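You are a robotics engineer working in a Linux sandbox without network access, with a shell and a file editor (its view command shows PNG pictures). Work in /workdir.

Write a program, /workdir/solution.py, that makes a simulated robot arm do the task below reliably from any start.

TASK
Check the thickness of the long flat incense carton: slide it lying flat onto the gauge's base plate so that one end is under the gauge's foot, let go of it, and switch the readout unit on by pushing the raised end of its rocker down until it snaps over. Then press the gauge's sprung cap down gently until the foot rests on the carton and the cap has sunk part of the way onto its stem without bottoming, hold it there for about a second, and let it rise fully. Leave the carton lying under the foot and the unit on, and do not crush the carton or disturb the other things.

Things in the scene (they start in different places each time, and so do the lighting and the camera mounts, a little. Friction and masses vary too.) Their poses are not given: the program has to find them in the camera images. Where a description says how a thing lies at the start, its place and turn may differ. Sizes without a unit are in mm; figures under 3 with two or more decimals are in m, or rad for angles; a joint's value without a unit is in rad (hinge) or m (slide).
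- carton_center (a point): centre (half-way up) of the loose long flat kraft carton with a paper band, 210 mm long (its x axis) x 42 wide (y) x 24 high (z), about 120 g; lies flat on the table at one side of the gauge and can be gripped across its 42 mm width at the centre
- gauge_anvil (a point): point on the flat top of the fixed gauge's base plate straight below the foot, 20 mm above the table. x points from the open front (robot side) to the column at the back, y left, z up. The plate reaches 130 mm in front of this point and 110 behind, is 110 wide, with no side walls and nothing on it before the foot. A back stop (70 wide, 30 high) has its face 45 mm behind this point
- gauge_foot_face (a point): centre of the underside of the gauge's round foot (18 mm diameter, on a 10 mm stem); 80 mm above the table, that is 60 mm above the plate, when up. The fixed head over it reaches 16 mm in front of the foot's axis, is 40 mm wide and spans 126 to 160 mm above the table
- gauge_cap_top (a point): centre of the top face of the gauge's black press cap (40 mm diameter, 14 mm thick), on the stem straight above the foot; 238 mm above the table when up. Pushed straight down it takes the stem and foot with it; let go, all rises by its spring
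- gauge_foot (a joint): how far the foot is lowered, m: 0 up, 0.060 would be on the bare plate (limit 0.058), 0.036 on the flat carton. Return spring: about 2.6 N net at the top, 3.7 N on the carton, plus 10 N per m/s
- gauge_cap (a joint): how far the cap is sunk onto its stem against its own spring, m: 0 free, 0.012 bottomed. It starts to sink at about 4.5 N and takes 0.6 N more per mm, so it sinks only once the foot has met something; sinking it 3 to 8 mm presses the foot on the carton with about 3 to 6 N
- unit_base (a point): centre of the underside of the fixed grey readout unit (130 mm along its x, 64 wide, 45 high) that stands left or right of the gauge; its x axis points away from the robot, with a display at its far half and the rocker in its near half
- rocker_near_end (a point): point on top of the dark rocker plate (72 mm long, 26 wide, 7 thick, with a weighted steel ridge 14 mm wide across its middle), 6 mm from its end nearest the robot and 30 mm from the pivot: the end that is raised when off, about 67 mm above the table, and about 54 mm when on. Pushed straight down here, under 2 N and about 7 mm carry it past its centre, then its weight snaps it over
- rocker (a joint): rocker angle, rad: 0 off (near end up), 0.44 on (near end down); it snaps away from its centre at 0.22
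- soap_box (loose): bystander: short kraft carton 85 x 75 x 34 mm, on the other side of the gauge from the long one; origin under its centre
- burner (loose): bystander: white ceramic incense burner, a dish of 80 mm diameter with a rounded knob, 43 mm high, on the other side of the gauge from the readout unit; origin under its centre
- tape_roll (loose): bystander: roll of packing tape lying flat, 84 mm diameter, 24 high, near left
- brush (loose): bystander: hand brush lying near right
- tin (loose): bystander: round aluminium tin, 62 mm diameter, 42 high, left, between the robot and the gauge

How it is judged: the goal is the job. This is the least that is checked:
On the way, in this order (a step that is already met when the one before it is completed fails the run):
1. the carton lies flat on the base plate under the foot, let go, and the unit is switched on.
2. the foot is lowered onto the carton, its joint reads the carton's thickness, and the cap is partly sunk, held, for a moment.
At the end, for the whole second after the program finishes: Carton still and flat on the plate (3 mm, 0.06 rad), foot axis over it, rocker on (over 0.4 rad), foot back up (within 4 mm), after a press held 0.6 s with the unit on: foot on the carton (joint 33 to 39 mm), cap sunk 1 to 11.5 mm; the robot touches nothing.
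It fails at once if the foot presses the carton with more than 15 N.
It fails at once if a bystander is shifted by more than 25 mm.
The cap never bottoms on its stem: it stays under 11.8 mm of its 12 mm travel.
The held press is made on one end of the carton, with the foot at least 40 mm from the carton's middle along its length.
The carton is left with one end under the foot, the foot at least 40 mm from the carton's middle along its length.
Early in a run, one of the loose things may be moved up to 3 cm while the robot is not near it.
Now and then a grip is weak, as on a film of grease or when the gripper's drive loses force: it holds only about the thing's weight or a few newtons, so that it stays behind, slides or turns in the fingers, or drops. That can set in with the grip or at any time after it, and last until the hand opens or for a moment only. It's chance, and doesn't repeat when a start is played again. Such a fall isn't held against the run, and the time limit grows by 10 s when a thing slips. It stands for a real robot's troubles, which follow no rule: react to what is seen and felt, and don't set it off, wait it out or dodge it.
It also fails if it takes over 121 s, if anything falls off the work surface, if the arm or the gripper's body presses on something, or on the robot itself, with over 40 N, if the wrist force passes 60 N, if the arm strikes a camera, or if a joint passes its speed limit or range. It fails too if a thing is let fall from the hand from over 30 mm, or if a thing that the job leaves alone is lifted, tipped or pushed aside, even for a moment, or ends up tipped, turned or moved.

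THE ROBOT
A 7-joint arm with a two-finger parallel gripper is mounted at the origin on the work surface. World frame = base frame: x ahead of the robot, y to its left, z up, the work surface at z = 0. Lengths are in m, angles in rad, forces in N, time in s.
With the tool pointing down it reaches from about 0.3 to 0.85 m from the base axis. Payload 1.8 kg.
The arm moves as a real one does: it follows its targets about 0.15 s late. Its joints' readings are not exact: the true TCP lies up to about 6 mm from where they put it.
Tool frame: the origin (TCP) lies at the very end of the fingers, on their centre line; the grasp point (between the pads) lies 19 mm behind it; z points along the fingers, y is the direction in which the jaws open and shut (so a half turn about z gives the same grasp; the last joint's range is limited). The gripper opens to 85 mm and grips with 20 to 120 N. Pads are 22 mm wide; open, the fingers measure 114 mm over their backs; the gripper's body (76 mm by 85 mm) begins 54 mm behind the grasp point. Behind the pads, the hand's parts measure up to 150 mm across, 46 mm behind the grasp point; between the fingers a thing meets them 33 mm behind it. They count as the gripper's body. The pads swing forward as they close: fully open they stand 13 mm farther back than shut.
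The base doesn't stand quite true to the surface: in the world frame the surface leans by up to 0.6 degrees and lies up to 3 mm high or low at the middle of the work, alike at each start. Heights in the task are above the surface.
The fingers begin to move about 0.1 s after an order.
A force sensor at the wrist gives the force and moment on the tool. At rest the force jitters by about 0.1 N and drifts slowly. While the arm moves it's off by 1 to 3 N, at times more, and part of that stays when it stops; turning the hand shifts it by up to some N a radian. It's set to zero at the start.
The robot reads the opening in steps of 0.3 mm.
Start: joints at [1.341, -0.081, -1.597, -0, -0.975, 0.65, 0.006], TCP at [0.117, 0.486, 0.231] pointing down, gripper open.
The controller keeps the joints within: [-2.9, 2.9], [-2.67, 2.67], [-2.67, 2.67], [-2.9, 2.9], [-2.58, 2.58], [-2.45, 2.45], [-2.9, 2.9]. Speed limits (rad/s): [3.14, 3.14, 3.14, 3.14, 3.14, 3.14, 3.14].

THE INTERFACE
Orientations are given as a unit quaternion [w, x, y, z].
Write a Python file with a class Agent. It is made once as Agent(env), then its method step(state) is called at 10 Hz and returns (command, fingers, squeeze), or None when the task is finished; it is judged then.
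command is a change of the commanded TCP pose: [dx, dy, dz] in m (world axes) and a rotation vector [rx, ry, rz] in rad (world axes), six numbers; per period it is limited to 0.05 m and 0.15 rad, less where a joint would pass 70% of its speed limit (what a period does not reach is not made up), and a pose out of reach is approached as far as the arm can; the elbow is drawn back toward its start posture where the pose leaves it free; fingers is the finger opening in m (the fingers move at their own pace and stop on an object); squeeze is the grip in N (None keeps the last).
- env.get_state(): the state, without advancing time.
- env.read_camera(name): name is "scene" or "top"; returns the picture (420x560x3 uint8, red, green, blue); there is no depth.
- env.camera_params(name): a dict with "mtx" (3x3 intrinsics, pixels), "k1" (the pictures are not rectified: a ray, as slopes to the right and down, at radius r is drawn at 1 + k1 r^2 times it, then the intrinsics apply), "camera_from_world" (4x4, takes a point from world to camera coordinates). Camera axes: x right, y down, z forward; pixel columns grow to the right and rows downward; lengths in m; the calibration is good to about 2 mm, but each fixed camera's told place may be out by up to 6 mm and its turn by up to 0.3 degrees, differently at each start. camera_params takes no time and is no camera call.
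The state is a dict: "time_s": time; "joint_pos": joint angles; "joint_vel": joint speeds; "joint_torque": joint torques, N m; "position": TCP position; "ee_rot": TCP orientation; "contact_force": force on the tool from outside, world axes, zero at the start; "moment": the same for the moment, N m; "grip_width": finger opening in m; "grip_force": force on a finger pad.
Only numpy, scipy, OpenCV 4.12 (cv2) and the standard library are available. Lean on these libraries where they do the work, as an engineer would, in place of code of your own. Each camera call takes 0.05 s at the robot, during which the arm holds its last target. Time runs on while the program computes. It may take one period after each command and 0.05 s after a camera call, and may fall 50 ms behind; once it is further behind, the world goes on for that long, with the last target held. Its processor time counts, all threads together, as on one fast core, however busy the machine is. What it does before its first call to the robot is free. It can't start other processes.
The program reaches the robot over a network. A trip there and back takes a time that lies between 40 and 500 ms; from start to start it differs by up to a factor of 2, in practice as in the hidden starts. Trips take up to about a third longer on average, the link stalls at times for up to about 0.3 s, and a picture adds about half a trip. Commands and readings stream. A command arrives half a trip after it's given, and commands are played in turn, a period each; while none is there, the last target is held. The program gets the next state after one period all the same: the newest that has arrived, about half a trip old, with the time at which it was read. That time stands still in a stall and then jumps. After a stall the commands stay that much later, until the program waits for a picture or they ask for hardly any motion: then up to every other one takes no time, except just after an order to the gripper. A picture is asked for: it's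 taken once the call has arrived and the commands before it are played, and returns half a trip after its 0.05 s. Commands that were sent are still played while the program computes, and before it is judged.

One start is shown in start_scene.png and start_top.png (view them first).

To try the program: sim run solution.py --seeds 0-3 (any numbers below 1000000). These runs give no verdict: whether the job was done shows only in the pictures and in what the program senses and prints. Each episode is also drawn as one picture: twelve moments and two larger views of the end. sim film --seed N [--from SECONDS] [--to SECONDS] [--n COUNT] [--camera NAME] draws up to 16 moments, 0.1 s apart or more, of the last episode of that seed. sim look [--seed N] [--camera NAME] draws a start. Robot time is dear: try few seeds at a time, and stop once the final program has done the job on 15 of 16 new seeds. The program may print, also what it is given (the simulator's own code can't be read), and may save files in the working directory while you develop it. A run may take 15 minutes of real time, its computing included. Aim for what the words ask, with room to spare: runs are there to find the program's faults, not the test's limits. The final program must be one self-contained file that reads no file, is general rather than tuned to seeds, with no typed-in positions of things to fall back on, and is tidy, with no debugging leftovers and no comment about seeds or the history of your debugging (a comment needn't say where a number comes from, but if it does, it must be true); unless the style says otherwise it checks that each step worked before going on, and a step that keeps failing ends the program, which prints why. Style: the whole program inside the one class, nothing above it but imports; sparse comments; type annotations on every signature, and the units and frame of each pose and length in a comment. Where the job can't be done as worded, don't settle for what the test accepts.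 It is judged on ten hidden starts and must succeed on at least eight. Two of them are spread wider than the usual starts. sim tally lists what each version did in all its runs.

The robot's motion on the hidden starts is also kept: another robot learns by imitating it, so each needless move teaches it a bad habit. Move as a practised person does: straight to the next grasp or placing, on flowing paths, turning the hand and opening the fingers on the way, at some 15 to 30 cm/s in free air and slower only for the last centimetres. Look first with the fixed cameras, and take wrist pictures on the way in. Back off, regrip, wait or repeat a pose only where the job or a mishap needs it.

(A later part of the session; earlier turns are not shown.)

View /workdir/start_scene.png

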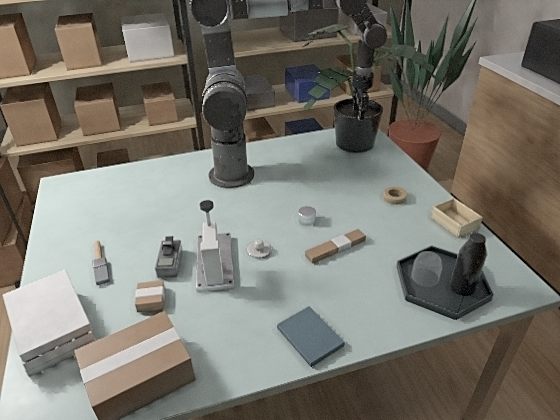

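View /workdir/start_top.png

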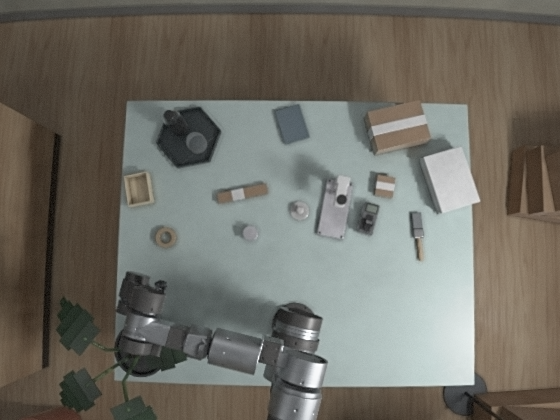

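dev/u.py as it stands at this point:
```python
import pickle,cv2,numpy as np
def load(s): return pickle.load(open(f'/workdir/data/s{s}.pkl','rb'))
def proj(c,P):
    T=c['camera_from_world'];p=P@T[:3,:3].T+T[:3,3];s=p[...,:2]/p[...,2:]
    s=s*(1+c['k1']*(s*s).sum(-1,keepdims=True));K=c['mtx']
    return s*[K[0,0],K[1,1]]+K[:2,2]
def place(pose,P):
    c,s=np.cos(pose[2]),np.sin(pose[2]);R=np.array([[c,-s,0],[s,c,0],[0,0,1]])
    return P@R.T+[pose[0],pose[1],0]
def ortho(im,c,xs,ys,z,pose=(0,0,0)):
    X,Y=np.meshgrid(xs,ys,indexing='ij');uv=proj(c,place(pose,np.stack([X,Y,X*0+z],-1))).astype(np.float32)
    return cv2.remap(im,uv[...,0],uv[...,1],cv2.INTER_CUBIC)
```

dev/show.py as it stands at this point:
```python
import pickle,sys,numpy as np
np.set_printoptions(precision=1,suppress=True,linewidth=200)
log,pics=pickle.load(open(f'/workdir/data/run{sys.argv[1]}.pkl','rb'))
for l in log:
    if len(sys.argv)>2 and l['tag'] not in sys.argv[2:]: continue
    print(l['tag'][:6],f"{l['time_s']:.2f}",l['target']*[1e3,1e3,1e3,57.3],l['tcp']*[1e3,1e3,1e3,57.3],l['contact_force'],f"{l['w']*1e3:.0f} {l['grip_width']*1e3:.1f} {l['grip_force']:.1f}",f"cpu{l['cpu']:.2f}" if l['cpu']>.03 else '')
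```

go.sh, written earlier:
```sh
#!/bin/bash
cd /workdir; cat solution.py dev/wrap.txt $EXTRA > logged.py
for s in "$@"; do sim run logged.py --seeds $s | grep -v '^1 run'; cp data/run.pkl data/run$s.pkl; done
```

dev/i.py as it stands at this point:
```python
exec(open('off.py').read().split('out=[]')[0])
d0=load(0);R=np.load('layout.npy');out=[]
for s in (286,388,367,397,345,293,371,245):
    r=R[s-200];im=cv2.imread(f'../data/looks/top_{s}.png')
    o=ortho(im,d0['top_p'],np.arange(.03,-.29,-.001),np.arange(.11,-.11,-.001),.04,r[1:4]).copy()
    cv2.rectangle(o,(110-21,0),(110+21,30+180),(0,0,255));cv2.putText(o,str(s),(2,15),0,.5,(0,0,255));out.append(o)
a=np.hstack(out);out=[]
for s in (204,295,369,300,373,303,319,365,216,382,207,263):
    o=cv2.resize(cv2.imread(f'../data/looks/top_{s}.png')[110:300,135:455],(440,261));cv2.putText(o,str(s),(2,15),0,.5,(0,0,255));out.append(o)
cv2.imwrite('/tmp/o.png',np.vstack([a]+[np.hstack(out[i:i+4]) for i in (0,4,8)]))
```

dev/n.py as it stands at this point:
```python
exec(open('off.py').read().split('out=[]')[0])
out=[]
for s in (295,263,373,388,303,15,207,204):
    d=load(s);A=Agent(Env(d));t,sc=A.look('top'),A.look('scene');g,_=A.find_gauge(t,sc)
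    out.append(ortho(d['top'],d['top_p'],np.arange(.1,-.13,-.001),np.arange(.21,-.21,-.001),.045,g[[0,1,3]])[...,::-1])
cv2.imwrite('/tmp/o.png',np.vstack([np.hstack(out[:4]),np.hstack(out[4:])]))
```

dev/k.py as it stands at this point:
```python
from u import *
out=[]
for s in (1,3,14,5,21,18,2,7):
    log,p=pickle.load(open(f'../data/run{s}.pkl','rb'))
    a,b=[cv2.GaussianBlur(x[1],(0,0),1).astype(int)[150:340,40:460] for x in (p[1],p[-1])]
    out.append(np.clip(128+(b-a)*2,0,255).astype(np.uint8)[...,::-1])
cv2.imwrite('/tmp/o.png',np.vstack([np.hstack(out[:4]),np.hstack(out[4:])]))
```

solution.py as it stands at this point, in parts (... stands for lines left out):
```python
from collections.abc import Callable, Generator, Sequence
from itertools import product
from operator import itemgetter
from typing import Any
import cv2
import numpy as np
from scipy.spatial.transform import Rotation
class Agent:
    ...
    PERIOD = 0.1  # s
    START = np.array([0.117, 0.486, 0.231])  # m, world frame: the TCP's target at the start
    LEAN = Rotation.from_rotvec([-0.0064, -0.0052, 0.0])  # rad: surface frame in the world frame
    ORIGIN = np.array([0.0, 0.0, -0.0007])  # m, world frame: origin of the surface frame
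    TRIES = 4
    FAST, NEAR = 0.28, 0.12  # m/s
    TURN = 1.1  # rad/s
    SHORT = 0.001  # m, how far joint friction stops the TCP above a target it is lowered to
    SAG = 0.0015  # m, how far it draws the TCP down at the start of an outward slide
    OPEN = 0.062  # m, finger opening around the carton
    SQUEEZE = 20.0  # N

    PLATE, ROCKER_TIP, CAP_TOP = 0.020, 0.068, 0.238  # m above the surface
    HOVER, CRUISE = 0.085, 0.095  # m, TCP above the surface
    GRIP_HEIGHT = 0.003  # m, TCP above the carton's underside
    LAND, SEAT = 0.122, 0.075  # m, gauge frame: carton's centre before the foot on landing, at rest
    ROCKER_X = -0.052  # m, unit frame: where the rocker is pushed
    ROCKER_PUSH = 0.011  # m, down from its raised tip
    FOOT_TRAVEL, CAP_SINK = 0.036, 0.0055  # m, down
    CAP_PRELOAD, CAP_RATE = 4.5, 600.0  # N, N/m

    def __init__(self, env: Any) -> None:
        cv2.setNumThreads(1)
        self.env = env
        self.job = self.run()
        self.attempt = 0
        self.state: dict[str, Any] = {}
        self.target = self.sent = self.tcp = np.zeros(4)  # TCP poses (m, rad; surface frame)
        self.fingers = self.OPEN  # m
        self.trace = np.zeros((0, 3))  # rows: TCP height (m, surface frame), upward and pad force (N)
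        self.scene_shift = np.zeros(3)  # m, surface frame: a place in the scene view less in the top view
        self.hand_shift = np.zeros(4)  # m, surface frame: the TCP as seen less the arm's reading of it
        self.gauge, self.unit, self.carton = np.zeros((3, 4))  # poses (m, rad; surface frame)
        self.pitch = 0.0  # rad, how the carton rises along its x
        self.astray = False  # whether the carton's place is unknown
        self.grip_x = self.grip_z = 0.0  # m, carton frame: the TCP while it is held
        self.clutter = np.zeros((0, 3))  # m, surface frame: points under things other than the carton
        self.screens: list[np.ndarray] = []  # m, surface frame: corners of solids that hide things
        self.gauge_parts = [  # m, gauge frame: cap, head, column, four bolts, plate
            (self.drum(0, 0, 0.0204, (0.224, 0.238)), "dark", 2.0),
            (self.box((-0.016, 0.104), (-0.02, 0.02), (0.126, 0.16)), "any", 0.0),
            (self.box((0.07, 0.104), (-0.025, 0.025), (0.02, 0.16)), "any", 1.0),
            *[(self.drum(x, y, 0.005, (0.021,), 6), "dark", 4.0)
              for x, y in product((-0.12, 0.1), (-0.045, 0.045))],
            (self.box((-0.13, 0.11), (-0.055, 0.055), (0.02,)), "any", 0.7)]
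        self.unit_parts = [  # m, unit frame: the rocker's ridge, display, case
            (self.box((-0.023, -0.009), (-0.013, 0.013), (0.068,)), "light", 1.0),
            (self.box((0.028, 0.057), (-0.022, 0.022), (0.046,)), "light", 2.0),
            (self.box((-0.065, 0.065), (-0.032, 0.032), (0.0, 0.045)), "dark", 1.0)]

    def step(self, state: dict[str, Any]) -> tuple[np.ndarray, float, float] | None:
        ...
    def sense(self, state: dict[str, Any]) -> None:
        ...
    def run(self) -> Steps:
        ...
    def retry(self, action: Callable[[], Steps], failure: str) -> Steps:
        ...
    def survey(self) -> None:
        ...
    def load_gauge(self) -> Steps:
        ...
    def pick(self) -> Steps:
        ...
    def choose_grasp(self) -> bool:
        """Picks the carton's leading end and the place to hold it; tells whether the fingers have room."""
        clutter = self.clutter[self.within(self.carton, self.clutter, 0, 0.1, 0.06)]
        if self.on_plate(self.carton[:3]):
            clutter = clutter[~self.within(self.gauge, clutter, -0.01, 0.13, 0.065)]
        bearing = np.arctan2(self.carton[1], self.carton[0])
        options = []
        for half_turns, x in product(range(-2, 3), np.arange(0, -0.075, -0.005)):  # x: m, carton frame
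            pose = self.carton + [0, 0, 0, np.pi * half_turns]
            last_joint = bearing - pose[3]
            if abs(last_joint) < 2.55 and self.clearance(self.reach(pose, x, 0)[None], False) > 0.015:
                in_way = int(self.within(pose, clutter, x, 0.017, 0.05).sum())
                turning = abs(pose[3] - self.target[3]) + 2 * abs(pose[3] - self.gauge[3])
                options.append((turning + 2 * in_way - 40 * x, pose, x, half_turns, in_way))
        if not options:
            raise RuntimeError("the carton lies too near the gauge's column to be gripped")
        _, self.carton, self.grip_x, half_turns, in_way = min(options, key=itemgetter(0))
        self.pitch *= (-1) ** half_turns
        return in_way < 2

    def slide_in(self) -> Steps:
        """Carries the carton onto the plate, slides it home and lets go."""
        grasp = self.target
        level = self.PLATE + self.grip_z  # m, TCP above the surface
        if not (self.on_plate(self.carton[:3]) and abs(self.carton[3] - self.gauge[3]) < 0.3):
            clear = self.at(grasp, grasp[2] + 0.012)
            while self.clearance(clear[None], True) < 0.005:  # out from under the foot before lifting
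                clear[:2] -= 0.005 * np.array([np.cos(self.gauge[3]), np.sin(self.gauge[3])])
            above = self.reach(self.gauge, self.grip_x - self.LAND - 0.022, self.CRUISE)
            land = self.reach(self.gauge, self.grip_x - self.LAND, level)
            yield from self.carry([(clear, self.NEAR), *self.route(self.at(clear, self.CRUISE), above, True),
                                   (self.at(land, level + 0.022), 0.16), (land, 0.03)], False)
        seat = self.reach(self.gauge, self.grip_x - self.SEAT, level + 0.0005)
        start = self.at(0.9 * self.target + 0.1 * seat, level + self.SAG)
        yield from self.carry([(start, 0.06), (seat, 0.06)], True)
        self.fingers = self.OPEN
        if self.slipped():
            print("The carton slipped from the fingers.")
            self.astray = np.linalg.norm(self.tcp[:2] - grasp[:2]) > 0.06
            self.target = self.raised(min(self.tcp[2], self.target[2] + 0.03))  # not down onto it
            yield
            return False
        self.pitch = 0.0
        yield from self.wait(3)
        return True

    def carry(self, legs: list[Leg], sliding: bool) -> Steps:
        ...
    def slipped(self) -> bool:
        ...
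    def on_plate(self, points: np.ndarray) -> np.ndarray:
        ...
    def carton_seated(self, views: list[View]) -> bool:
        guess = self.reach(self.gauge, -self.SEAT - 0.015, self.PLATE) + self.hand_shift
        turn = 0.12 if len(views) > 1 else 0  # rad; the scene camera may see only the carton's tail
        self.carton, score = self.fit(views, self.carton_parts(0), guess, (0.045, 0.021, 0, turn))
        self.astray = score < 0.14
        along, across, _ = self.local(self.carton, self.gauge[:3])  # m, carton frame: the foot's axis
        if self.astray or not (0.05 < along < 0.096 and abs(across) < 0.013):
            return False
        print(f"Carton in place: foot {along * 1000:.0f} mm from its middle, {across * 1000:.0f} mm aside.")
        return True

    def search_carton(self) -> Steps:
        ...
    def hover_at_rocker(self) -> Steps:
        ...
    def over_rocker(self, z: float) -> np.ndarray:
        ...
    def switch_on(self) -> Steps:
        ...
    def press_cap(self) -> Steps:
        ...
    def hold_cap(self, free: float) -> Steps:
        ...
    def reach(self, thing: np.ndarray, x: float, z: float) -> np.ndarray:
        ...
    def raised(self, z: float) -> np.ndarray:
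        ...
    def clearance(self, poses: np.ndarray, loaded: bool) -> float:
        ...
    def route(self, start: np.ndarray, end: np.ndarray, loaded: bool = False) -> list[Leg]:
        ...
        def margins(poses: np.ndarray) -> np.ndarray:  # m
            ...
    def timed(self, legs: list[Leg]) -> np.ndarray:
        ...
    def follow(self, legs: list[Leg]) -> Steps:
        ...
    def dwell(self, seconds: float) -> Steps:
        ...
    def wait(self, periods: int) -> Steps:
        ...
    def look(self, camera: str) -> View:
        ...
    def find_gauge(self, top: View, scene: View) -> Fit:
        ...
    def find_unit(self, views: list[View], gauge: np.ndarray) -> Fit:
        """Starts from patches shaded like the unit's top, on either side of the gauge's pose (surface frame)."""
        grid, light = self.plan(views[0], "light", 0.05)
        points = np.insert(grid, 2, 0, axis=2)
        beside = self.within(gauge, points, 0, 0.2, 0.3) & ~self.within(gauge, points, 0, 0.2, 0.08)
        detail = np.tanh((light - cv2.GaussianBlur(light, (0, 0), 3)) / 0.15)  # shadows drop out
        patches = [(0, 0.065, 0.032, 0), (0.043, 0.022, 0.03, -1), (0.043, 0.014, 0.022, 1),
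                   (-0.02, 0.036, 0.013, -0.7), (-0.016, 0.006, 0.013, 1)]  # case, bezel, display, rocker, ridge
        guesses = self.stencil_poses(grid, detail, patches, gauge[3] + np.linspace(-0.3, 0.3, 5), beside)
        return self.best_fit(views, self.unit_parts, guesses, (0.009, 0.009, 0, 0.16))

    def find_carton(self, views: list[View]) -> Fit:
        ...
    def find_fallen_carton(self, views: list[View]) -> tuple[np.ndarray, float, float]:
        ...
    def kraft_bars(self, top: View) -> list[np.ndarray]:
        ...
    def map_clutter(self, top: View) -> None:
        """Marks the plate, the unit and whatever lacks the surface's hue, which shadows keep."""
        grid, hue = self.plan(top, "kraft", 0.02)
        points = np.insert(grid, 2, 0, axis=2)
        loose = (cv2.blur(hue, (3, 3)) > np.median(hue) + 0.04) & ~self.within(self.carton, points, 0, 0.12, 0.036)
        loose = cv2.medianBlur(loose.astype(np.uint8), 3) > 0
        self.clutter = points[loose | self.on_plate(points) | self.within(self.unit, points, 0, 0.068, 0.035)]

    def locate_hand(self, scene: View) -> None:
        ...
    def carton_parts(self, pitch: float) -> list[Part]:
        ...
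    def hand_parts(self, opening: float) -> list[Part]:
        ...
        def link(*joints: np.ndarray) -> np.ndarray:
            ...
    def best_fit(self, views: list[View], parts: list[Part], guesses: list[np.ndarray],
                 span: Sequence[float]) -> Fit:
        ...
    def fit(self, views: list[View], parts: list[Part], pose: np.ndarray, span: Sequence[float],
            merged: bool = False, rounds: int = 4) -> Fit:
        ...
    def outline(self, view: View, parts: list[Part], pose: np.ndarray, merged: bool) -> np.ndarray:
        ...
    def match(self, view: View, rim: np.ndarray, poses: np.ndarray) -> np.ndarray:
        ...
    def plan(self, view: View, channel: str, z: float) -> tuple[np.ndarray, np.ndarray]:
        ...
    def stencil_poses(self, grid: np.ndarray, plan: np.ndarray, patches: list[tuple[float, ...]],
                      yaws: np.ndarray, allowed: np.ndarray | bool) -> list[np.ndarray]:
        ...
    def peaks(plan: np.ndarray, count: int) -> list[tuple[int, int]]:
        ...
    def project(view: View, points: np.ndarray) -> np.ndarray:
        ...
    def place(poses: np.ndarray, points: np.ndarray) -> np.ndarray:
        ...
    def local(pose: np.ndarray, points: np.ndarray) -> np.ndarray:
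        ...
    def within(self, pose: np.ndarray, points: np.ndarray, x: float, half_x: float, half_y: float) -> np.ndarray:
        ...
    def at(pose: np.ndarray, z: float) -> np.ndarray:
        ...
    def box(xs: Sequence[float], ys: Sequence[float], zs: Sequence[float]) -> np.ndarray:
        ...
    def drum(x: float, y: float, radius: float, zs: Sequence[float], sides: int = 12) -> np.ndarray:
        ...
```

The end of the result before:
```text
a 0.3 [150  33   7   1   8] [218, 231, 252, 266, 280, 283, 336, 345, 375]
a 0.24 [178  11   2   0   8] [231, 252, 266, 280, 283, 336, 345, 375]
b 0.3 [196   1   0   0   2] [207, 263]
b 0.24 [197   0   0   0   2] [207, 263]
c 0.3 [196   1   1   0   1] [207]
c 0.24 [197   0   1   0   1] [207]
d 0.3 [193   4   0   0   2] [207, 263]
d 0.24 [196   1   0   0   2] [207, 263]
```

```bash
cd /workdir; python - <<'E'
s=open('solution.py').read()
a=s.index('        patches = [(0, 0.065, 0.032, 0)'); b=s.index('        guesses = self.stencil_poses(grid, detail')
s=s[:a]+'''        # m, unit frame: surroundings, case, bezel, display, rocker, ridge
        patches = [(0, 0.073, 0.04, 0.5), (0, 0.065, 0.032, -0.3), (0.043, 0.022, 0.03, -1),
                   (0.043, 0.014, 0.022, 1), (-0.02, 0.036, 0.013, -0.7), (-0.016, 0.006, 0.013, 1)]
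'''+s[b:]
s=s.replace("self.within(gauge, points, 0, 0.2, 0.3) & ~self.within(gauge, points, 0, 0.2, 0.08)","self.within(gauge, points, 0, 0.18, 0.25) & ~self.within(gauge, points, 0, 0.18, 0.08)")
open('solution.py','w').write(s)
E
cd dev; python m.py
```

```text
seed grank goff gs g2nd urank uoffx uoffy us u2nd |ux| |uy| dyaw tg tu tc crank cs c2nd
[ 0.     0.     0.001  0.388  0.069  0.     0.     0.     0.309  0.072  0.022  0.139 -0.135  0.213  0.336  0.118  0.     0.276  0.085]
[388.      0.      0.007   0.619   0.174   0.      0.003   0.008   0.53    0.177   0.053   0.146   0.105   0.397   0.418   0.196   0.      0.369   0.232]
[]
[200.      0.      0.      0.125   0.102   0.      0.      0.      0.249   0.099   0.022   0.084  -0.185   0.186   0.241   0.104   0.      0.277   0.095]
[399.      2.      0.012   0.616   0.261   1.      0.005   0.007   0.509   0.392   0.052   0.146   0.13    0.374   0.416   0.263   0.      0.376   0.241]
[[227.      1.      0.003   0.33    0.148   0.      0.002   0.001   0.315   0.149   0.047   0.139   0.13    0.241   0.317   0.18    0.      0.305   0.156]
 [228.      2.      0.006   0.347   0.178   0.      0.001   0.      0.348   0.206   0.028   0.145   0.125   0.255   0.304   0.173   0.      0.319   0.188]
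 [295.      0.      0.006   0.461   0.2     1.      0.003   0.003   0.378   0.221   0.046   0.139   0.095   0.326   0.397   0.149   0.      0.343   0.132]
 [300.      2.      0.011   0.125   0.119   0.      0.005   0.002   0.313   0.177   0.041   0.084   0.11    0.313   0.416   0.145   0.      0.295   0.173]
 [303.      1.      0.01    0.488   0.217   0.      0.      0.      0.249   0.17    0.045   0.14    0.05    0.194   0.241   0.234   0.      0.344   0.146]
 [355.      0.      0.001   0.396   0.152   0.      0.001   0.002   0.262   0.222   0.026   0.143  -0.105   0.215   0.294   0.193   0.      0.292   0.169]
 [375.      0.      0.005   0.467   0.142   0.      0.002   0.001   0.264   0.199   0.043   0.145   0.085   0.217   0.257   0.235   0.      0.358   0.203]]
```

```bash
cd /workdir; python - <<'E'
s=open('solution.py').read()
a=s.index('        loose = (cv2.blur(hue'); b=s.index('        self.clutter = points[')
s=s[:a]+'''        hue = np.clip(cv2.blur(hue, (3, 3)) * 250 + 80, 0, 255).astype(np.uint8)
        excess = cv2.subtract(hue, cv2.medianBlur(hue, 61))
        loose = excess > np.maximum(10, 0.4 * cv2.dilate(excess, np.ones((5, 5))))
        loose = cv2.medianBlur(np.uint8(loose & ~self.within(self.carton, points, 0, 0.115, 0.031)), 3) > 0
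'''+s[b:]
a=s.index('    def slide_in('); b=s.index('        start = self.at(0.9')
s=s[:a]+'''    def choose_lane(self) -> np.ndarray:
        """The gauge's pose (surface frame), turned about the foot just enough for the carton to miss clutter."""
        clutter = self.clutter[~self.within(self.gauge, self.clutter, -0.01, 0.13, 0.065)]
        middle, half = (self.LAND + self.SEAT) / 2, (self.LAND - self.SEAT) / 2  # m, of the slide
        lanes = [self.gauge + [0, 0, 0, turn] for turn in np.linspace(-0.5, 0.5, 21)]
        costs = [abs(lane[3] - self.gauge[3])
                 + sum(self.within(lane, clutter, -middle, half + 0.105 + gap, 0.021 + gap).sum()
                       + self.within(lane, clutter, self.grip_x - middle, half + 0.011 + gap, 0.036 + gap).sum()
                       for gap in (0.006, 0.012, 0.018)) for lane in lanes]
        return lanes[np.argmin(costs)]

    def slide_in(self) -> Steps:
        """Carries the carton onto the plate, slides it home and lets go."""
        grasp, self.lane = self.target, self.choose_lane()
        level = self.PLATE + self.grip_z  # m, TCP above the surface
        if not (self.on_plate(self.carton[:3]) and abs(self.carton[3] - self.lane[3]) < 0.3):
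            clear = self.at(grasp, grasp[2] + 0.012)
            while self.clearance(clear[None], True) < 0.005:  # out from under the foot before lifting
                clear[:2] -= 0.005 * np.array([np.cos(self.lane[3]), np.sin(self.lane[3])])
            above = self.reach(self.lane, self.grip_x - self.LAND - 0.022, self.CRUISE)
            land = self.reach(self.lane, self.grip_x - self.LAND, level)
            yield from self.carry([(clear, self.NEAR), *self.route(self.at(clear, self.CRUISE), above, True),
                                   (self.at(land, level + 0.022), 0.16), (land, 0.03)], False)
        seat = self.reach(self.lane, self.grip_x - self.SEAT, level + 0.0005)
'''+s[b:]
s=s.replace("guess = self.reach(self.gauge, -self.SEAT","guess = self.reach(self.lane, -self.SEAT")
s=s.replace("self.gauge, self.unit, self.carton = np.zeros((3, 4))","self.gauge, self.unit, self.carton, self.lane = np.zeros((4, 4))")
s=s.replace("# m, gauge frame: carton's centre before the foot on landing, at rest","# m along the lane: carton's centre before the foot on landing, at rest")
open('solution.py','w').write(s)
E
cd dev; cat > q.py <<'E'
exec(open('off.py').read().split('out=[]')[0])
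d0=load(0);out=[]
for s in range(200,400):
    if s==300: continue
    A=Agent(Env(dict(d0,top=cv2.imread(f'../data/looks/top_{s}.png')[...,::-1].copy())));v=A.look('top')
    A.gauge,_=A.find_gauge(v,v);A.unit,_=A.find_unit([v],A.gauge);A.carton,_=A.find_carton([v]);A.map_clutter(v)
    A.target=np.array([.117,.486,.23,1.33]);free=A.choose_grasp();lane=A.choose_lane()
    if A.grip_x or not free or abs(lane[3]-A.gauge[3])>1e-6:
        print(s,A.grip_x,free,round(lane[3]-A.gauge[3],2),end=' | ')
        k=2;im=cv2.resize(A.env.d['top'][...,::-1],None,fx=k,fy=k,interpolation=cv2.INTER_CUBIC)
        for p in A.project(v,A.clutter+[0,0,.02]): im[min(int(p[1]*k+1),839),min(int(p[0]*k+1),1119)]=(0,0,255)
        def poly(pose,x,hx,hy,z,c): cv2.polylines(im,[(A.project(v,A.place(pose,np.array([[x-hx,-hy,z],[x+hx,-hy,z],[x+hx,hy,z],[x-hx,hy,z]])))*k+1).astype(np.int32)],True,c)
        poly(lane,-.0985,.1285,.021,.04,(255,0,0));poly(A.carton,A.grip_x,.011,.046,.02,(0,255,0))
        x0=280 if A.carton[1]>0 or not A.grip_x else 520
        o=im[320:540,x0:x0+340].copy();cv2.putText(o,str(s),(2,15),0,.5,(0,0,0));out.append(o)
while len(out)%5: out.append(out[0]*0)
cv2.imwrite('/tmp/o.png',np.vstack([np.hstack(out[i:i+5]) for i in range(0,len(out),5)]))
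E
python q.py
```

View /tmp/o.png

```text
202 -0.01 True 0.0 | 216 -0.015 True 0.0 | 229 0.0 True 0.05 | 242 0.0 True -0.25 | 245 0.0 True -0.3 | 260 0.0 True 0.2 | 286 0.0 True 0.15 | 293 0.0 True 0.1 | 318 0.0 True 0.15 | 319 -0.07 True 0.0 | 338 0.0 True 0.1 | 345 0.0 True 0.1 | 367 0.0 True 0.2 | 371 0.0 True 0.35 | 373 0.0 True 0.3 | 379 0.0 True 0.05 | 388 0.0 True 0.25 | 397 0.0 True 0.1 |
```

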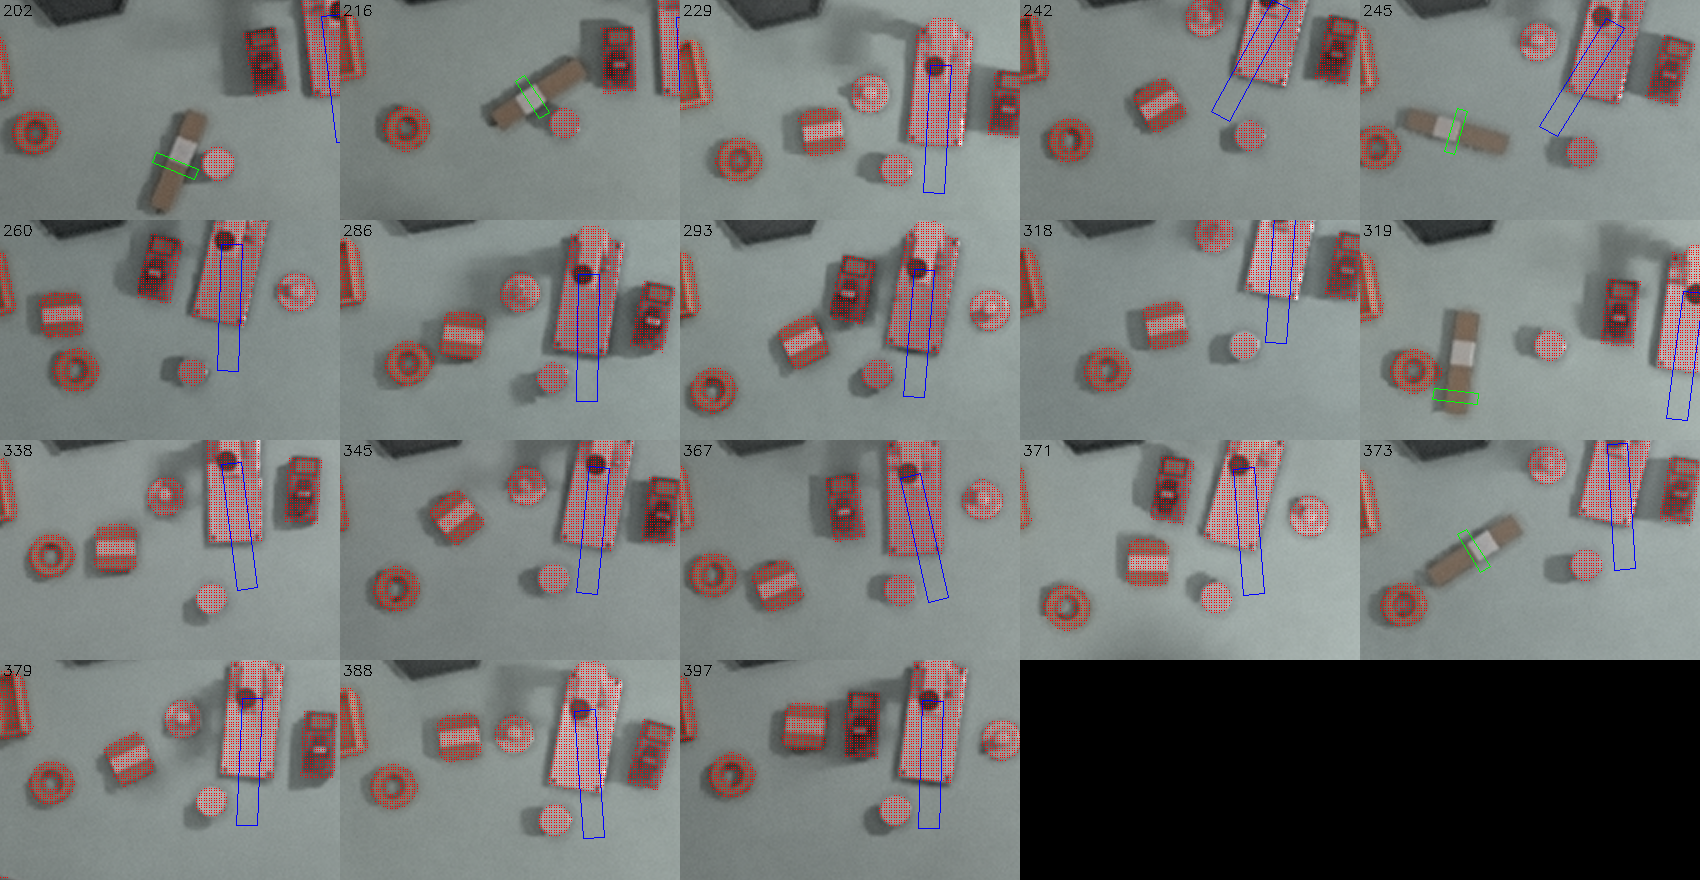

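```bash
cd /workdir; python - <<'E'
s=open('solution.py').read()
s=s.replace('''                in_way = int(self.within(pose, clutter, x, 0.017, 0.05).sum())
''','''                in_way, close = (self.within(pose, clutter, x, 0.011 + gap, 0.046 + gap).sum()
                                 for gap in (0.004, 0.011))  # m around the open fingers
''').replace("turning + 2 * in_way - 40 * x","turning + 2 * in_way + 0.3 * close - 40 * x")
open('solution.py','w').write(s)
E
cd dev; cat > r.py <<'E'
exec(open('off.py').read().split('out=[]')[0])
d0=load(0);out=[];ar=[]
for s in range(200,400):
    if s==300: continue
    A=Agent(Env(dict(d0,top=cv2.imread(f'../data/looks/top_{s}.png')[...,::-1].copy())));v=A.look('top')
    A.gauge,_=A.find_gauge(v,v);A.unit,_=A.find_unit([v],A.gauge);A.carton,_=A.find_carton([v]);A.map_clutter(v)
    A.target=np.array([.117,.486,.23,1.33]);free=A.choose_grasp()
    if A.grip_x or not free: print(s,A.grip_x,free,end=' | ')
    M=np.zeros((140,260),np.uint8);ij=((A.clutter[:,:2]-[.2,-.65])/.005).round().astype(int);M[ij[:,0],ij[:,1]]=1
    n,l,st,c=cv2.connectedComponentsWithStats(M,connectivity=4);c=c[:,::-1]*.005+[.2,-.65]
    ok=[st[i,4] for i in range(1,n) if .25<c[i,0]<.62 and .05<c[i,1]<.4 and 95<st[i,4]<175]
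    ar+=ok[:1]
    if not ok:
        k=2;im=cv2.resize(A.env.d['top'][...,::-1],None,fx=k,fy=k,interpolation=cv2.INTER_CUBIC)
        for p in A.project(v,A.clutter+[0,0,.02]): im[min(int(p[1]*k+1),839),min(int(p[0]*k+1),1119)]=(0,0,255)
        o=im[320:540,280:620].copy();cv2.putText(o,str(s),(2,15),0,.5,(0,0,0));out.append(o)
print(len(out),np.percentile(ar,[0,5,50,95,100]))
while len(out)%5: out.append(out[0]*0)
cv2.imwrite('/tmp/o.png',np.vstack([np.hstack(out[i:i+5]) for i in range(0,len(out),5)]))
E
python r.py
```

View /tmp/o.png

```text
202 -0.025 True | 216 -0.025 True | 270 -0.02 True | 319 -0.07 True | 382 -0.02 True | 12 [ 96. 101. 127. 147. 160.]
```

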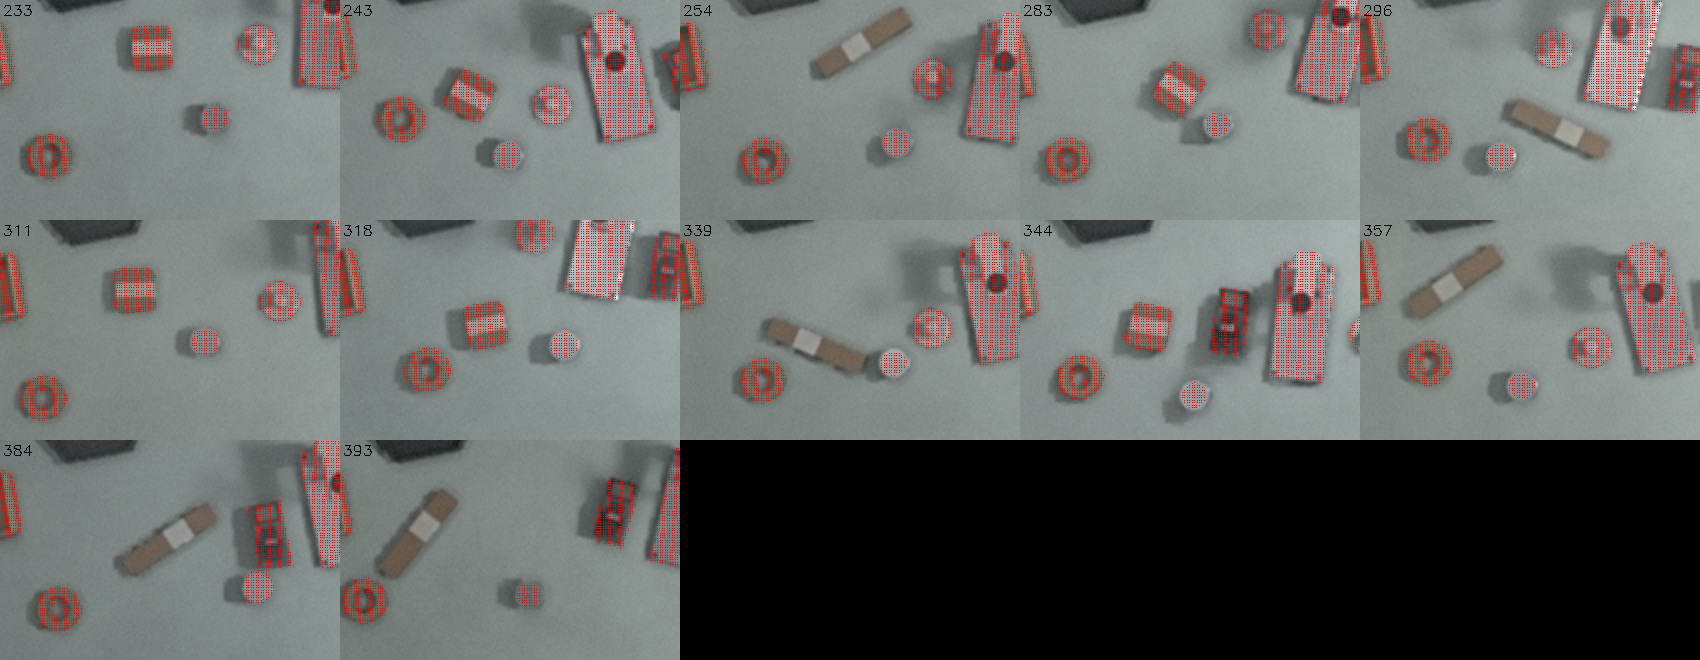

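```bash
cd /workdir; sed -i 's/np.maximum(10, 0.4/np.maximum(8, 0.4/' solution.py; dev/go.sh 100 388 371 319 216 263 300 | grep -v -e ' fit ' -e scores -e drawn -e printed -e ' seated'
cd dev; cat > k.py <<'E'
from u import *
import sys
out=[]
for s in sys.argv[1:]:
    log,p=pickle.load(open(f'../data/run{s}.pkl','rb'))
    a,b=[x[1].astype(int)[160:320,70:450] for x in (p[1],p[-1])]
    out.append(np.hstack([b.astype(np.uint8)[...,::-1],np.clip(128+(b-a)*2,0,255).astype(np.uint8)[...,::-1]]))
if len(out)%2: out.append(out[0]*0)
cv2.imwrite('/tmp/o.png',cv2.resize(np.vstack([np.hstack(out[i:i+2]) for i in range(0,len(out),2)]),None,fx=1.3,fy=1.3,interpolation=cv2.INTER_CUBIC))
E
python k.py 100 388 371 319 216 263 300
```

View /tmp/o.png

```text
seed 100: ran (20.55 s, 0.12 s of it while the program computed)
  peaks (forces smoothed over 0.04 s; joint_speed as a share of its limit): {'wrist_N': 7.51, 'joint_speed': 0.3}
    0.6 survey [ 0.6181  0.0871  0.     -0.275 ] [ 0.5578 -0.0431  0.     -0.18  ] [0.4219 0.4514 0.     2.8389] [0.0045 0.0142 0.    ]
    0.6 grasp [ 0.4219  0.4514  0.     -0.3027] -0.0 -0.065 True
    3.2 grasp [ 0.423   0.4514  0.     -0.3027] -0.0 -0.065 True
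    Carton in place: foot 77 mm from its middle, -0 mm aside.
    Unit on: the rocker snapped over.
    Foot held on the carton, cap sunk 5.4 mm.
    Done.
    18.7 end grip 21.0406 slideF 5.1284 rocker low 0.0574 [(67.4, 0.07), (65.1, 0.1), (62.3, 0.04), (60.1, 0.0)] cap z 0.1968 pad 3.6964 n 7
seed 388: ran (22.77 s, 0.2 s of it while the program computed)
  peaks (forces smoothed over 0.04 s; joint_speed as a share of its limit): {'wrist_N': 51.67, 'joint_speed': 0.44}
    0.8 survey [ 0.5461  0.1384  0.     -0.18  ] [ 0.4861  0.0074  0.     -0.28  ] [ 0.4834 -0.2174  0.      1.0217] [ 0.0026 -0.0041  0.    ]
    Carton in place: foot 77 mm from its middle, 6 mm aside.
    Unit on: the rocker snapped over.
    Foot held on the carton, cap sunk 5.2 mm.
    Done.
    20.8 end grip 13.1968 slideF 50.5315 rocker low 0.0574 [(66.1, 0.11), (63.7, 0.06), (61.2, 0.02)] cap z 0.1967 pad 3.7316 n 8
seed 371: ran (23.8 s, 0.17 s of it while the program computed)
  peaks (forces smoothed over 0.04 s; joint_speed as a share of its limit): {'wrist_N': 14.57, 'joint_speed': 0.31}
    0.6 survey [ 0.5876  0.1491  0.     -0.25  ] [ 0.5724  0.2993  0.     -0.145 ] [ 0.4106 -0.4474  0.      1.8685] [0.0037 0.003  0.    ]
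    Carton in place: foot 72 mm from its middle, 3 mm aside.
    Unit on: the rocker snapped over.
    Foot held on the carton, cap sunk 5.0 mm.
    Done.
    22.0 end grip 21.4546 slideF 13.29 rocker low 0.0574 [(66.9, 0.16), (64.5, 0.08), (61.8, 0.02)] cap z 0.1967 pad 3.7273 n 9
seed 319: ran (21.44 s, 0.08 s of it while the program computed)
  peaks (forces smoothed over 0.04 s; joint_speed as a share of its limit): {'wrist_N': 7.51, 'joint_speed': 0.27}
    0.7 survey [ 0.5076 -0.045   0.     -0.135 ] [ 0.4978  0.0989  0.     -0.085 ] [0.3934 0.4295 0.     3.0302] [-0.0049 -0.0064  0.    ]
    0.7 grasp [ 0.3934  0.4295  0.     -0.1113] -0.0 -0.07 True
    3.1 grasp [ 0.381   0.4407  0.     -0.1113] -0.0 -0.07 True
    Carton in place: foot 76 mm from its middle, -5 mm aside.
    Unit on: the rocker snapped over.
    Foot held on the carton, cap sunk 5.0 mm.
    Done.
    19.6 end grip 19.9974 slideF 2.5959 rocker low 0.0575 [(67.7, 0.24), (65.5, 0.09), (62.5, 0.04), (60.2, 0.0)] cap z 0.1966 pad 3.7231 n 7
seed 216: ran (26.09 s, 0.12 s of it while the program computed)
  peaks (forces smoothed over 0.04 s; joint_speed as a share of its limit): {'wrist_N': 15.98, 'joint_speed': 0.48}
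    0.9 survey [ 0.5896 -0.0757  0.      0.06  ] [0.5304 0.0626 0.     0.05  ] [0.4572 0.2284 0.     2.1648] [-0.0022 -0.009   0.    ]
    0.9 grasp [ 0.4572  0.2284  0.     -0.9767] -0.0 -0.035 True
    4.2 grasp [ 0.4509  0.2141  0.     -0.9567] -0.0 -0.05 True
    The carton slipped from the fingers.
    6.8 grasp [ 0.4509  0.2141  0.     -0.9567] -0.0 -0.05 True
    8.4 grasp [ 0.4445  0.2089  0.     -0.9367] -0.0 -0.055 True
    Carton in place: foot 72 mm from its middle, -5 mm aside.
    Unit on: the rocker snapped over.
    Foot held on the carton, cap sunk 4.9 mm.
    Done.
    24.1 end grip 0.0 slideF 14.7431 rocker low 0.0575 [(67.1, 0.08), (64.2, 0.07), (62.0, 0.03)] cap z 0.1967 pad 3.7052 n 8
seed 263: ran (24.87 s, 0.09 s of it while the program computed)
  peaks (forces smoothed over 0.04 s; joint_speed as a share of its limit): {'wrist_N': 13.39, 'joint_speed': 0.29}
    0.5 survey [ 0.6765 -0.1501  0.      0.06  ] [ 0.6446 -0.0091  0.      0.035 ] [ 0.4537 -0.2104  0.      2.2348] [-0.0041 -0.0139  0.    ]
    The carton slipped from the fingers.
    Carton in place: foot 75 mm from its middle, 1 mm aside.
    Unit on: the rocker snapped over.
    Foot held on the carton, cap sunk 5.0 mm.
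    Done.
    23.1 end grip 21.0713 slideF 12.0539 rocker low 0.0574 [(65.8, 0.13), (63.2, 0.05), (60.9, 0.07)] cap z 0.1969 pad 3.6802 n 7
seed 300: ran (22.83 s, 0.12 s of it while the program computed)
  peaks (forces smoothed over 0.04 s; joint_speed as a share of its limit): {'wrist_N': 37.45, 'joint_speed': 0.28}
    0.7 survey [ 0.4969 -0.0109  0.     -0.15  ] [ 0.4815  0.1361  0.     -0.105 ] [ 0.44   -0.4024  0.      0.02  ] [0.0026 0.     0.    ]
    Carton in place: foot 79 mm from its middle, 5 mm aside.
    Unit on: the rocker snapped over.
    Foot held on the carton, cap sunk 4.8 mm.
    Done.
    21.0 end grip 10.8492 slideF 36.5087 rocker low 0.0574 [(67.4, 0.11), (65.0, 0.08), (62.5, 0.04)] cap z 0.1966 pad 3.7279 n 7
```

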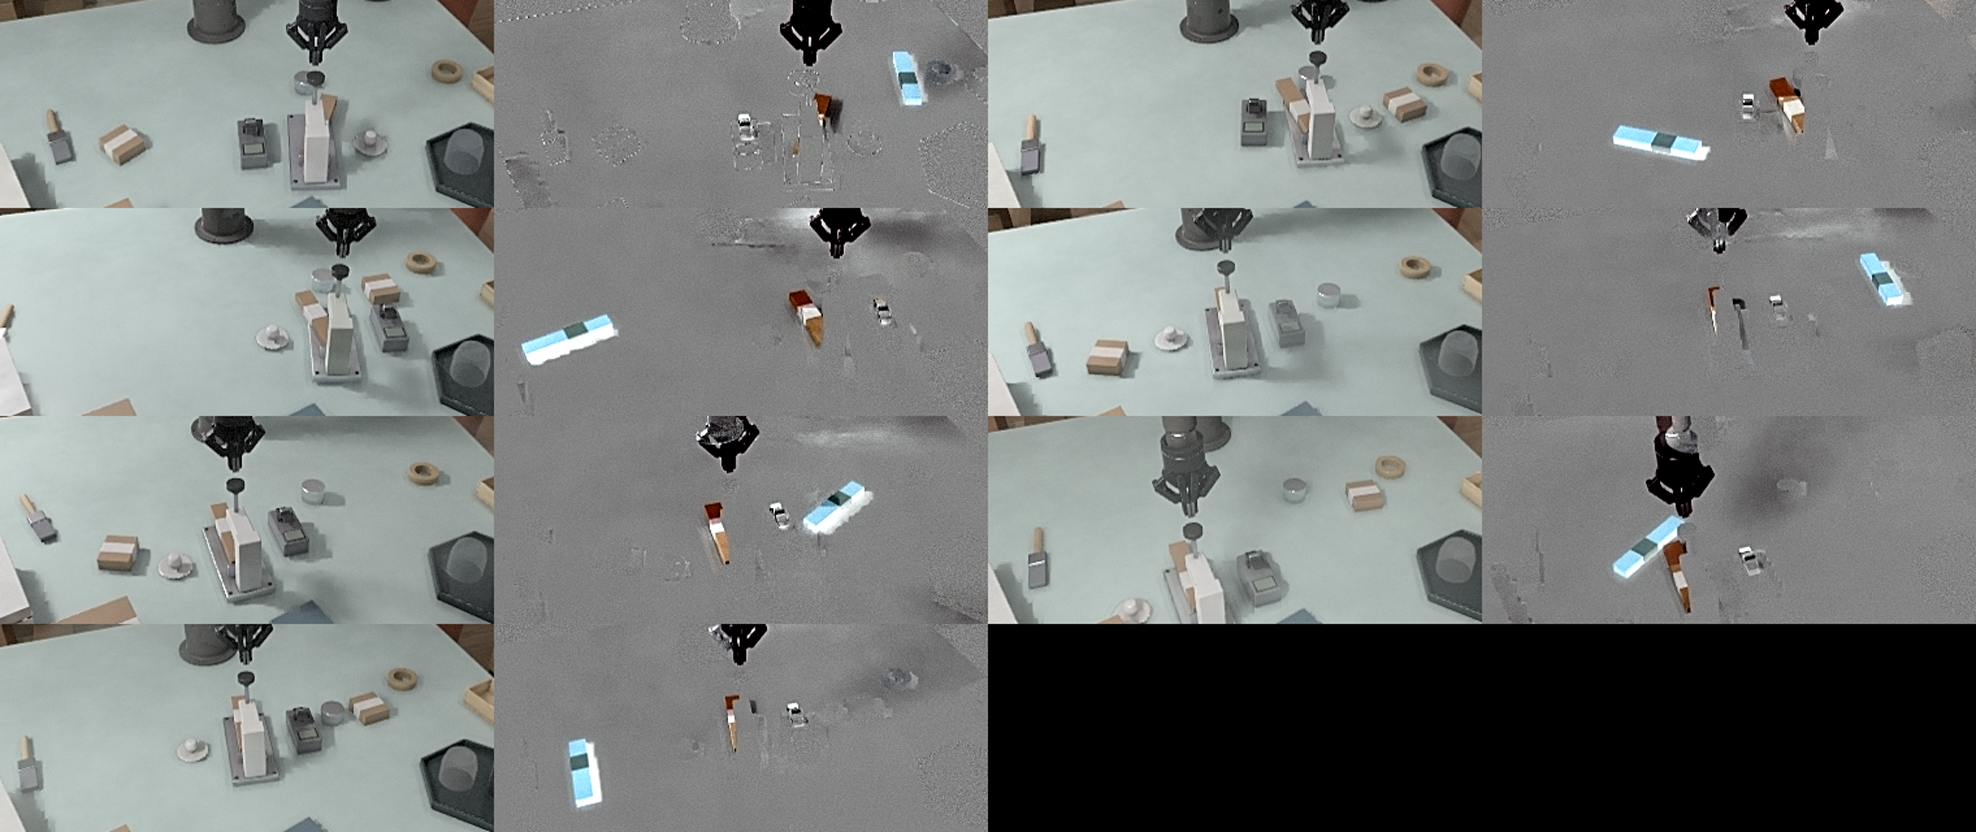

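```bash
cd /workdir; python - <<'E'
import pickle
for s in (388,300,263,216,371):
    log,_=pickle.load(open(f'data/run{s}.pkl','rb'))
    print(s,' '.join(f"{l['tcp'][2]*1e3:.0f}:{l['grip_width']*1e3:.1f}/{l['grip_force']:.2f}/{l['contact_force'][2]:.0f}" for l in log if l['tag'] in('carry','slide_in'))[:1250],'\n')
E
python dev/show.py 388 carry slide_in | tail -26
```

```text
388 4:61.4/0.00/-0 4:47.7/0.17/1 4:41.6/20.75/-1 4:41.6/21.02/2 4:41.6/21.11/3 4:41.6/21.11/3 4:41.6/20.73/-3 11:41.6/20.72/-4 29:41.6/20.72/-3 52:41.6/20.73/-0 73:41.6/20.75/-1 91:41.3/21.64/-1 99:41.6/13.20/-0 100:41.0/25.54/-1 100:41.0/25.54/-1 101:41.0/25.55/-2 101:41.0/25.55/-2 101:41.0/25.55/-2 101:41.0/25.55/-2 101:41.0/25.56/-2 101:41.0/25.56/-1 100:41.0/25.56/-2 99:41.0/25.56/-2 97:41.0/25.56/-1 85:41.0/25.56/-2 74:41.0/25.56/-2 59:41.0/25.56/-2 49:41.0/25.55/-2 43:41.0/25.55/-2 39:41.0/25.55/-1 37:41.0/25.55/-2 33:41.0/25.55/-2 31:41.0/26.12/5 31:41.0/27.89/23 31:41.0/28.61/31 31:41.0/29.14/37 31:41.0/29.30/39 31:41.0/29.69/42 31:41.0/30.44/51 31:41.0/30.34/50 30:41.0/30.54/39 30:41.0/30.35/37 30:41.0/30.03/34 30:41.0/29.72/31 30:41.0/29.42/27 30:41.0/29.18/25 30:41.0/28.90/22 

300 4:56.2/0.00/-0 4:41.6/19.45/19 4:41.6/21.25/1 4:41.6/21.41/2 4:41.6/21.42/2 4:41.6/21.43/2 7:41.6/20.98/-3 21:41.6/20.98/-3 46:41.6/21.00/-1 67:41.3/21.23/-1 88:41.6/10.85/0 98:41.3/26.47/-1 100:41.3/26.47/-2 101:41.3/26.47/-1 101:41.3/26.47/-2 101:41.3/26.47/-1 102:41.3/26.47/-2 102:41.3/26.47/-1 102:41.3/26.47/-2 102:41.3/26.47/-1 102:41.3/26.47/-2 102:41.3/26.47/-2 101:41.3/26.47/-1 100:41.3/26.47/-1 96:41.3/26.47/-1 90:41.3/26.48/-1 77:41.3/26.47/-1 62:41.3/26.47/-2 51:41.3/26.46/-3 44:41.3/26.46/-2 40:41.3/26.46/-2 37:41.3/26.46/-1 34:41.3/26.46/-1 31:41.3/26.46/-1 28:41.3/26.57/-0 27:41.3/27.47/8 27:41.3/28.20/16 27:41.3/28.42/18 27:41.3/28.73/21 27:41.3/29.86/33 27:41.3/30.28/37 27:41.3/30.64/35 27:41.3/30.15/32 27:41.3/29.94/29 27:41.3/29.65/27 27:41.3/29.37/24 27:41.3/29.12/21 27:41.3/28.90/19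 27:41.3/28.68/17 

263 4:46.2/0.75/1 4:41.6/20.99/2 4:41.6/21.10/2 4:41.3/21.50/1 4:41.6/13.89/-0 5:41.6/12.51/-2 15:41.6/7.94/-2 36:31.6/0.00/-1 4:45.0/0.07/0 4:41.3/21.19/-0 4:41.3/21.43/2 4:41.3/21.40/1 4:41.3/21.42/2 5:41.3/21.09/-3 15:41.3/21.08/-3 36:41.3/21.08/-3 60:41.3/21.09/-1 79:41.3/21.09/-1 90:41.3/21.08/-1 97:41.3/21.08/-1 99:41.3/21.08/-2 98:41.3/21.07/-2 99:41.3/21.07/-1 99:41.3/21.07/-2 98:41.3/21.07/-2 97:41.3/21.08/-1 93:41.3/21.08/-1 86:41.3/21.08/-1 73:41.3/21.08/-1 66:41.3/21.08/-2 50:41.3/21.08/-2 43:41.3/21.08/-2 40:41.3/21.08/-2 38:41.3/21.08/-2 36:41.3/21.09/-2 33:41.3/21.09/-1 31:41.3/21.09/-1 27:41.3/21.09/-2 26:41.3/21.09/-2 25:41.3/21.09/-2 25:41.3/21.09/-1 24:41.3/22.26/10 24:41.3/22.18/10 24:41.3/22.05/8 24:41.3/22.05/8 24:41.3/22.21/10 24:41.3/22.24/10 24:41.3/22.18/9 24:41.3/22.23/10 24:41.3/22.35/11 24:41.3/22.43/12 

216 4:62.0/0.00/-0 4:51.4/0.00/-0 4:41.3/21.03/-0 4:41.3/21.08/-0 4:41.3/21.05/1 4:41.6/10.22/-0 4:41.6/9.52/-2 11:41.6/7.50/-2 24:39.8/0.00/-2 47:25.2/0.00/0 4:62.0/0.00/0 4:53.8/0.00/0 4:41.3/21.16/-0 4:41.3/21.30/1 4:41.3/21.45/1 4:41.3/21.45/2 4:41.3/21.15/-2 9:41.3/21.08/-3 22:41.3/21.08/-3 48:41.3/21.09/-1 71:41.3/21.10/-1 86:41.3/21.09/-1 97:41.3/21.12/-1 99:41.3/21.10/-1 100:41.3/21.10/-2 100:41.3/21.10/-2 100:41.3/21.09/-2 100:41.3/21.09/-2 100:41.3/21.09/-2 100:41.3/21.09/-2 100:41.3/21.09/-1 99:41.3/21.09/-3 98:41.3/21.10/-0 90:41.3/21.10/-1 79:41.3/21.10/-1 66:41.3/21.10/-1 55:41.3/21.10/-2 47:41.3/21.10/-2 42:41.3/21.10/-2 40:41.3/21.10/-2 38:41.3/21.10/-2 35:41.3/21.10/-2 31:41.3/21.10/-2 28:41.3/21.10/-2 26:41.3/21.10/-2 25:41.3/21.16/-1 25:41.3/21.19/-0 24:41.3/21.81/5 23:41.3/22.03/7 23:41.3/21.90/6 23:41.3/21.96/7 23:41.3/22.13/7 23:41.3/22.33/10 24:41.3/22.53/12 24:41.3/22.71/13 24:41.3/22.85/15 

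371 4:52.6/0.00/0 4:41.3/21.44/-0 4:41.3/21.81/2 4:41.3/22.00/4 4:41.3/21.99/3 4:41.3/21.49/-1 9:41.3/21.44/-3 27:41.3/21.43/-3 52:41.3/21.46/-1 74:41.3/21.46/-2 90:41.3/21.46/-1 98:41.3/21.47/-0 100:41.3/21.47/-1 101:41.3/21.47/-2 101:41.3/21.47/-1 101:41.3/21.46/-1 101:41.3/21.46/-2 102:41.3/21.46/-1 102:41.3/21.46/-2 102:41.3/21.46/-2 102:41.3/21.46/-2 102:41.3/21.46/-2 102:41.3/21.46/-2 102:41.3/21.46/-2 102:41.3/21.46/-2 102:41.3/21.45/-2 100:41.3/21.46/-2 100:41.3/21.46/-2 100:41.3/21.45/-2 99:41.3/21.46/-2 95:41.3/21.46/-2 89:41.3/21.46/-1 77:41.3/21.46/-2 66:41.3/21.46/-2 54:41.3/21.46/-2 46:41.3/21.46/-2 41:41.3/21.46/-2 39:41.3/21.46/-1 36:41.3/21.46/-2 34:41.3/21.45/-1 30:41.3/21.45/-1 27:41.3/21.45/-2 25:41.3/21.45/-2 25:41.3/21.46/-1 25:41.3/21.45/-1 24:41.3/21.49/-0 24:41.3/22.67/10 24:41.3/22.49/8 24:41.3/22.48/8 24:41.3/22.62/9 24:41.3/22.72/11 24:41.3/22.84/12 24:41.3/22.95/13 24:41.3/23.02/13 24:41.3/23.03/13 

carry 8.72 [431.6 125.5  50.2   4. ] [429.3  71.4 100.2  12.7] [ 0.9  2.6 -2. ] 0 41.0 25.6 
carry 8.82 [433.5 125.7  43.7   4. ] [424.4  92.7  98.8   9.5] [ 0.2  2.9 -1.7] 0 41.0 25.6 
carry 8.90 [434.2 125.7  39.6   4. ] [422.  107.7  96.5   7.2] [ 0.3  3.  -0.9] 0 41.0 25.6 
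carry 9.03 [434.2 125.7  36.6   4. ] [423.2 121.5  85.1   5.2] [ 0.1  2.5 -1.9] 0 41.0 25.6 
carry 9.12 [434.2 125.7  33.6   4. ] [426.6 125.8  73.7   4.5] [ 0.5  1.8 -2.3] 0 41.0 25.6 
carry 9.22 [434.2 125.7  30.6   4. ] [430.2 126.6  59.    4.1] [ 0.8  1.7 -2.3] 0 41.0 25.6 
carry 9.32 [434.2 125.7  27.9   4. ] [432.4 127.   49.5   4.1] [ 1.3  2.  -1.6] 0 41.0 25.6 
carry 9.43 [434.2 125.7  25.7   4. ] [433.6 127.1  43.4   4.1] [ 0.9  2.2 -1.9] 0 41.0 25.6 
carry 9.53 [434.2 125.7  24.5   4. ] [433.9 127.   39.3   4.1] [ 1.3  1.6 -1.2] 0 41.0 25.6 
carry 9.60 [434.2 125.7  24.1   4. ] [434.1 127.   36.9   4.1] [ 1.1  2.4 -1.6] 0 41.0 25.6 
carry 9.72 [434.2 125.7  24.    4. ] [434.  127.   33.1   4.1] [ 1.   2.3 -1.9] 0 41.0 25.6 
carry 9.82 [434.8 125.8  24.2   4. ] [434.2 126.6  30.9   4.1] [-0.5  1.9  4.6] 0 41.0 26.1 
carry 9.92 [436.8 125.9  24.8   4. ] [434.4 126.6  30.8   4.1] [-3.8  2.  23. ] 0 41.0 27.9 
carry 10.00 [440.7 126.2  25.8   4. ] [434.4 126.6  30.7   4.1] [-5.9  2.  30.9] 0 41.0 28.6 
carry 10.12 [445.9 126.5  26.6   4. ] [434.4 126.6  30.7   4.1] [-7.3  1.4 36.6] 0 41.0 29.1 
carry 10.22 [451.9 127.   27.3   4. ] [434.4 126.6  30.7   4.1] [-7.8  1.3 38.5] 0 41.0 29.3 
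carry 10.32 [457.9 127.4  27.8   4. ] [434.4 126.6  30.6   4.1] [-8.4  1.3 42.4] 0 41.0 29.7 
carry 10.43 [463.9 127.8  28.4   4. ] [434.4 126.6  30.6   4. ] [-11.1   2.4  50.5] 0 41.0 30.4 
carry 10.53 [469.8 128.2  29.    4. ] [434.3 126.5  30.6   4. ] [-14.4   4.6  49.6] 0 41.0 30.3 
carry 10.62 [474.9 128.6  29.5   4. ] [437.8 126.2  29.7   4. ] [-11.1   1.7  38.9] 0 41.0 30.5 
carry 10.72 [478.7 128.8  30.    4. ] [443.3 126.3  29.7   4. ] [-10.9   1.4  36.7] 0 41.0 30.3 
carry 10.82 [480.5 129.   30.5   4. ] [449.4 126.6  29.8   4. ] [-9.7  1.7 33.6] 0 41.0 30.0 
carry 10.93 [481.1 129.   31.    4. ] [455.5 127.1  29.8   4. ] [-8.9  1.4 30.5] 0 41.0 29.7 
slide_ 11.03 [481.1 129.   31.    4. ] [461.7 127.5  29.8   4. ] [-7.5  1.5 27.2] 62 41.0 29.4 
slide_ 11.12 [481.1 129.   31.    4. ] [466.9 127.9  29.8   3.9] [-6.9  1.7 24.9] 62 41.0 29.2 
slide_ 11.22 [481.1 129.   31.    4. ] [471.8 128.2  29.9   3.9] [-6.   1.7 21.7] 62 41.0 28.9
```

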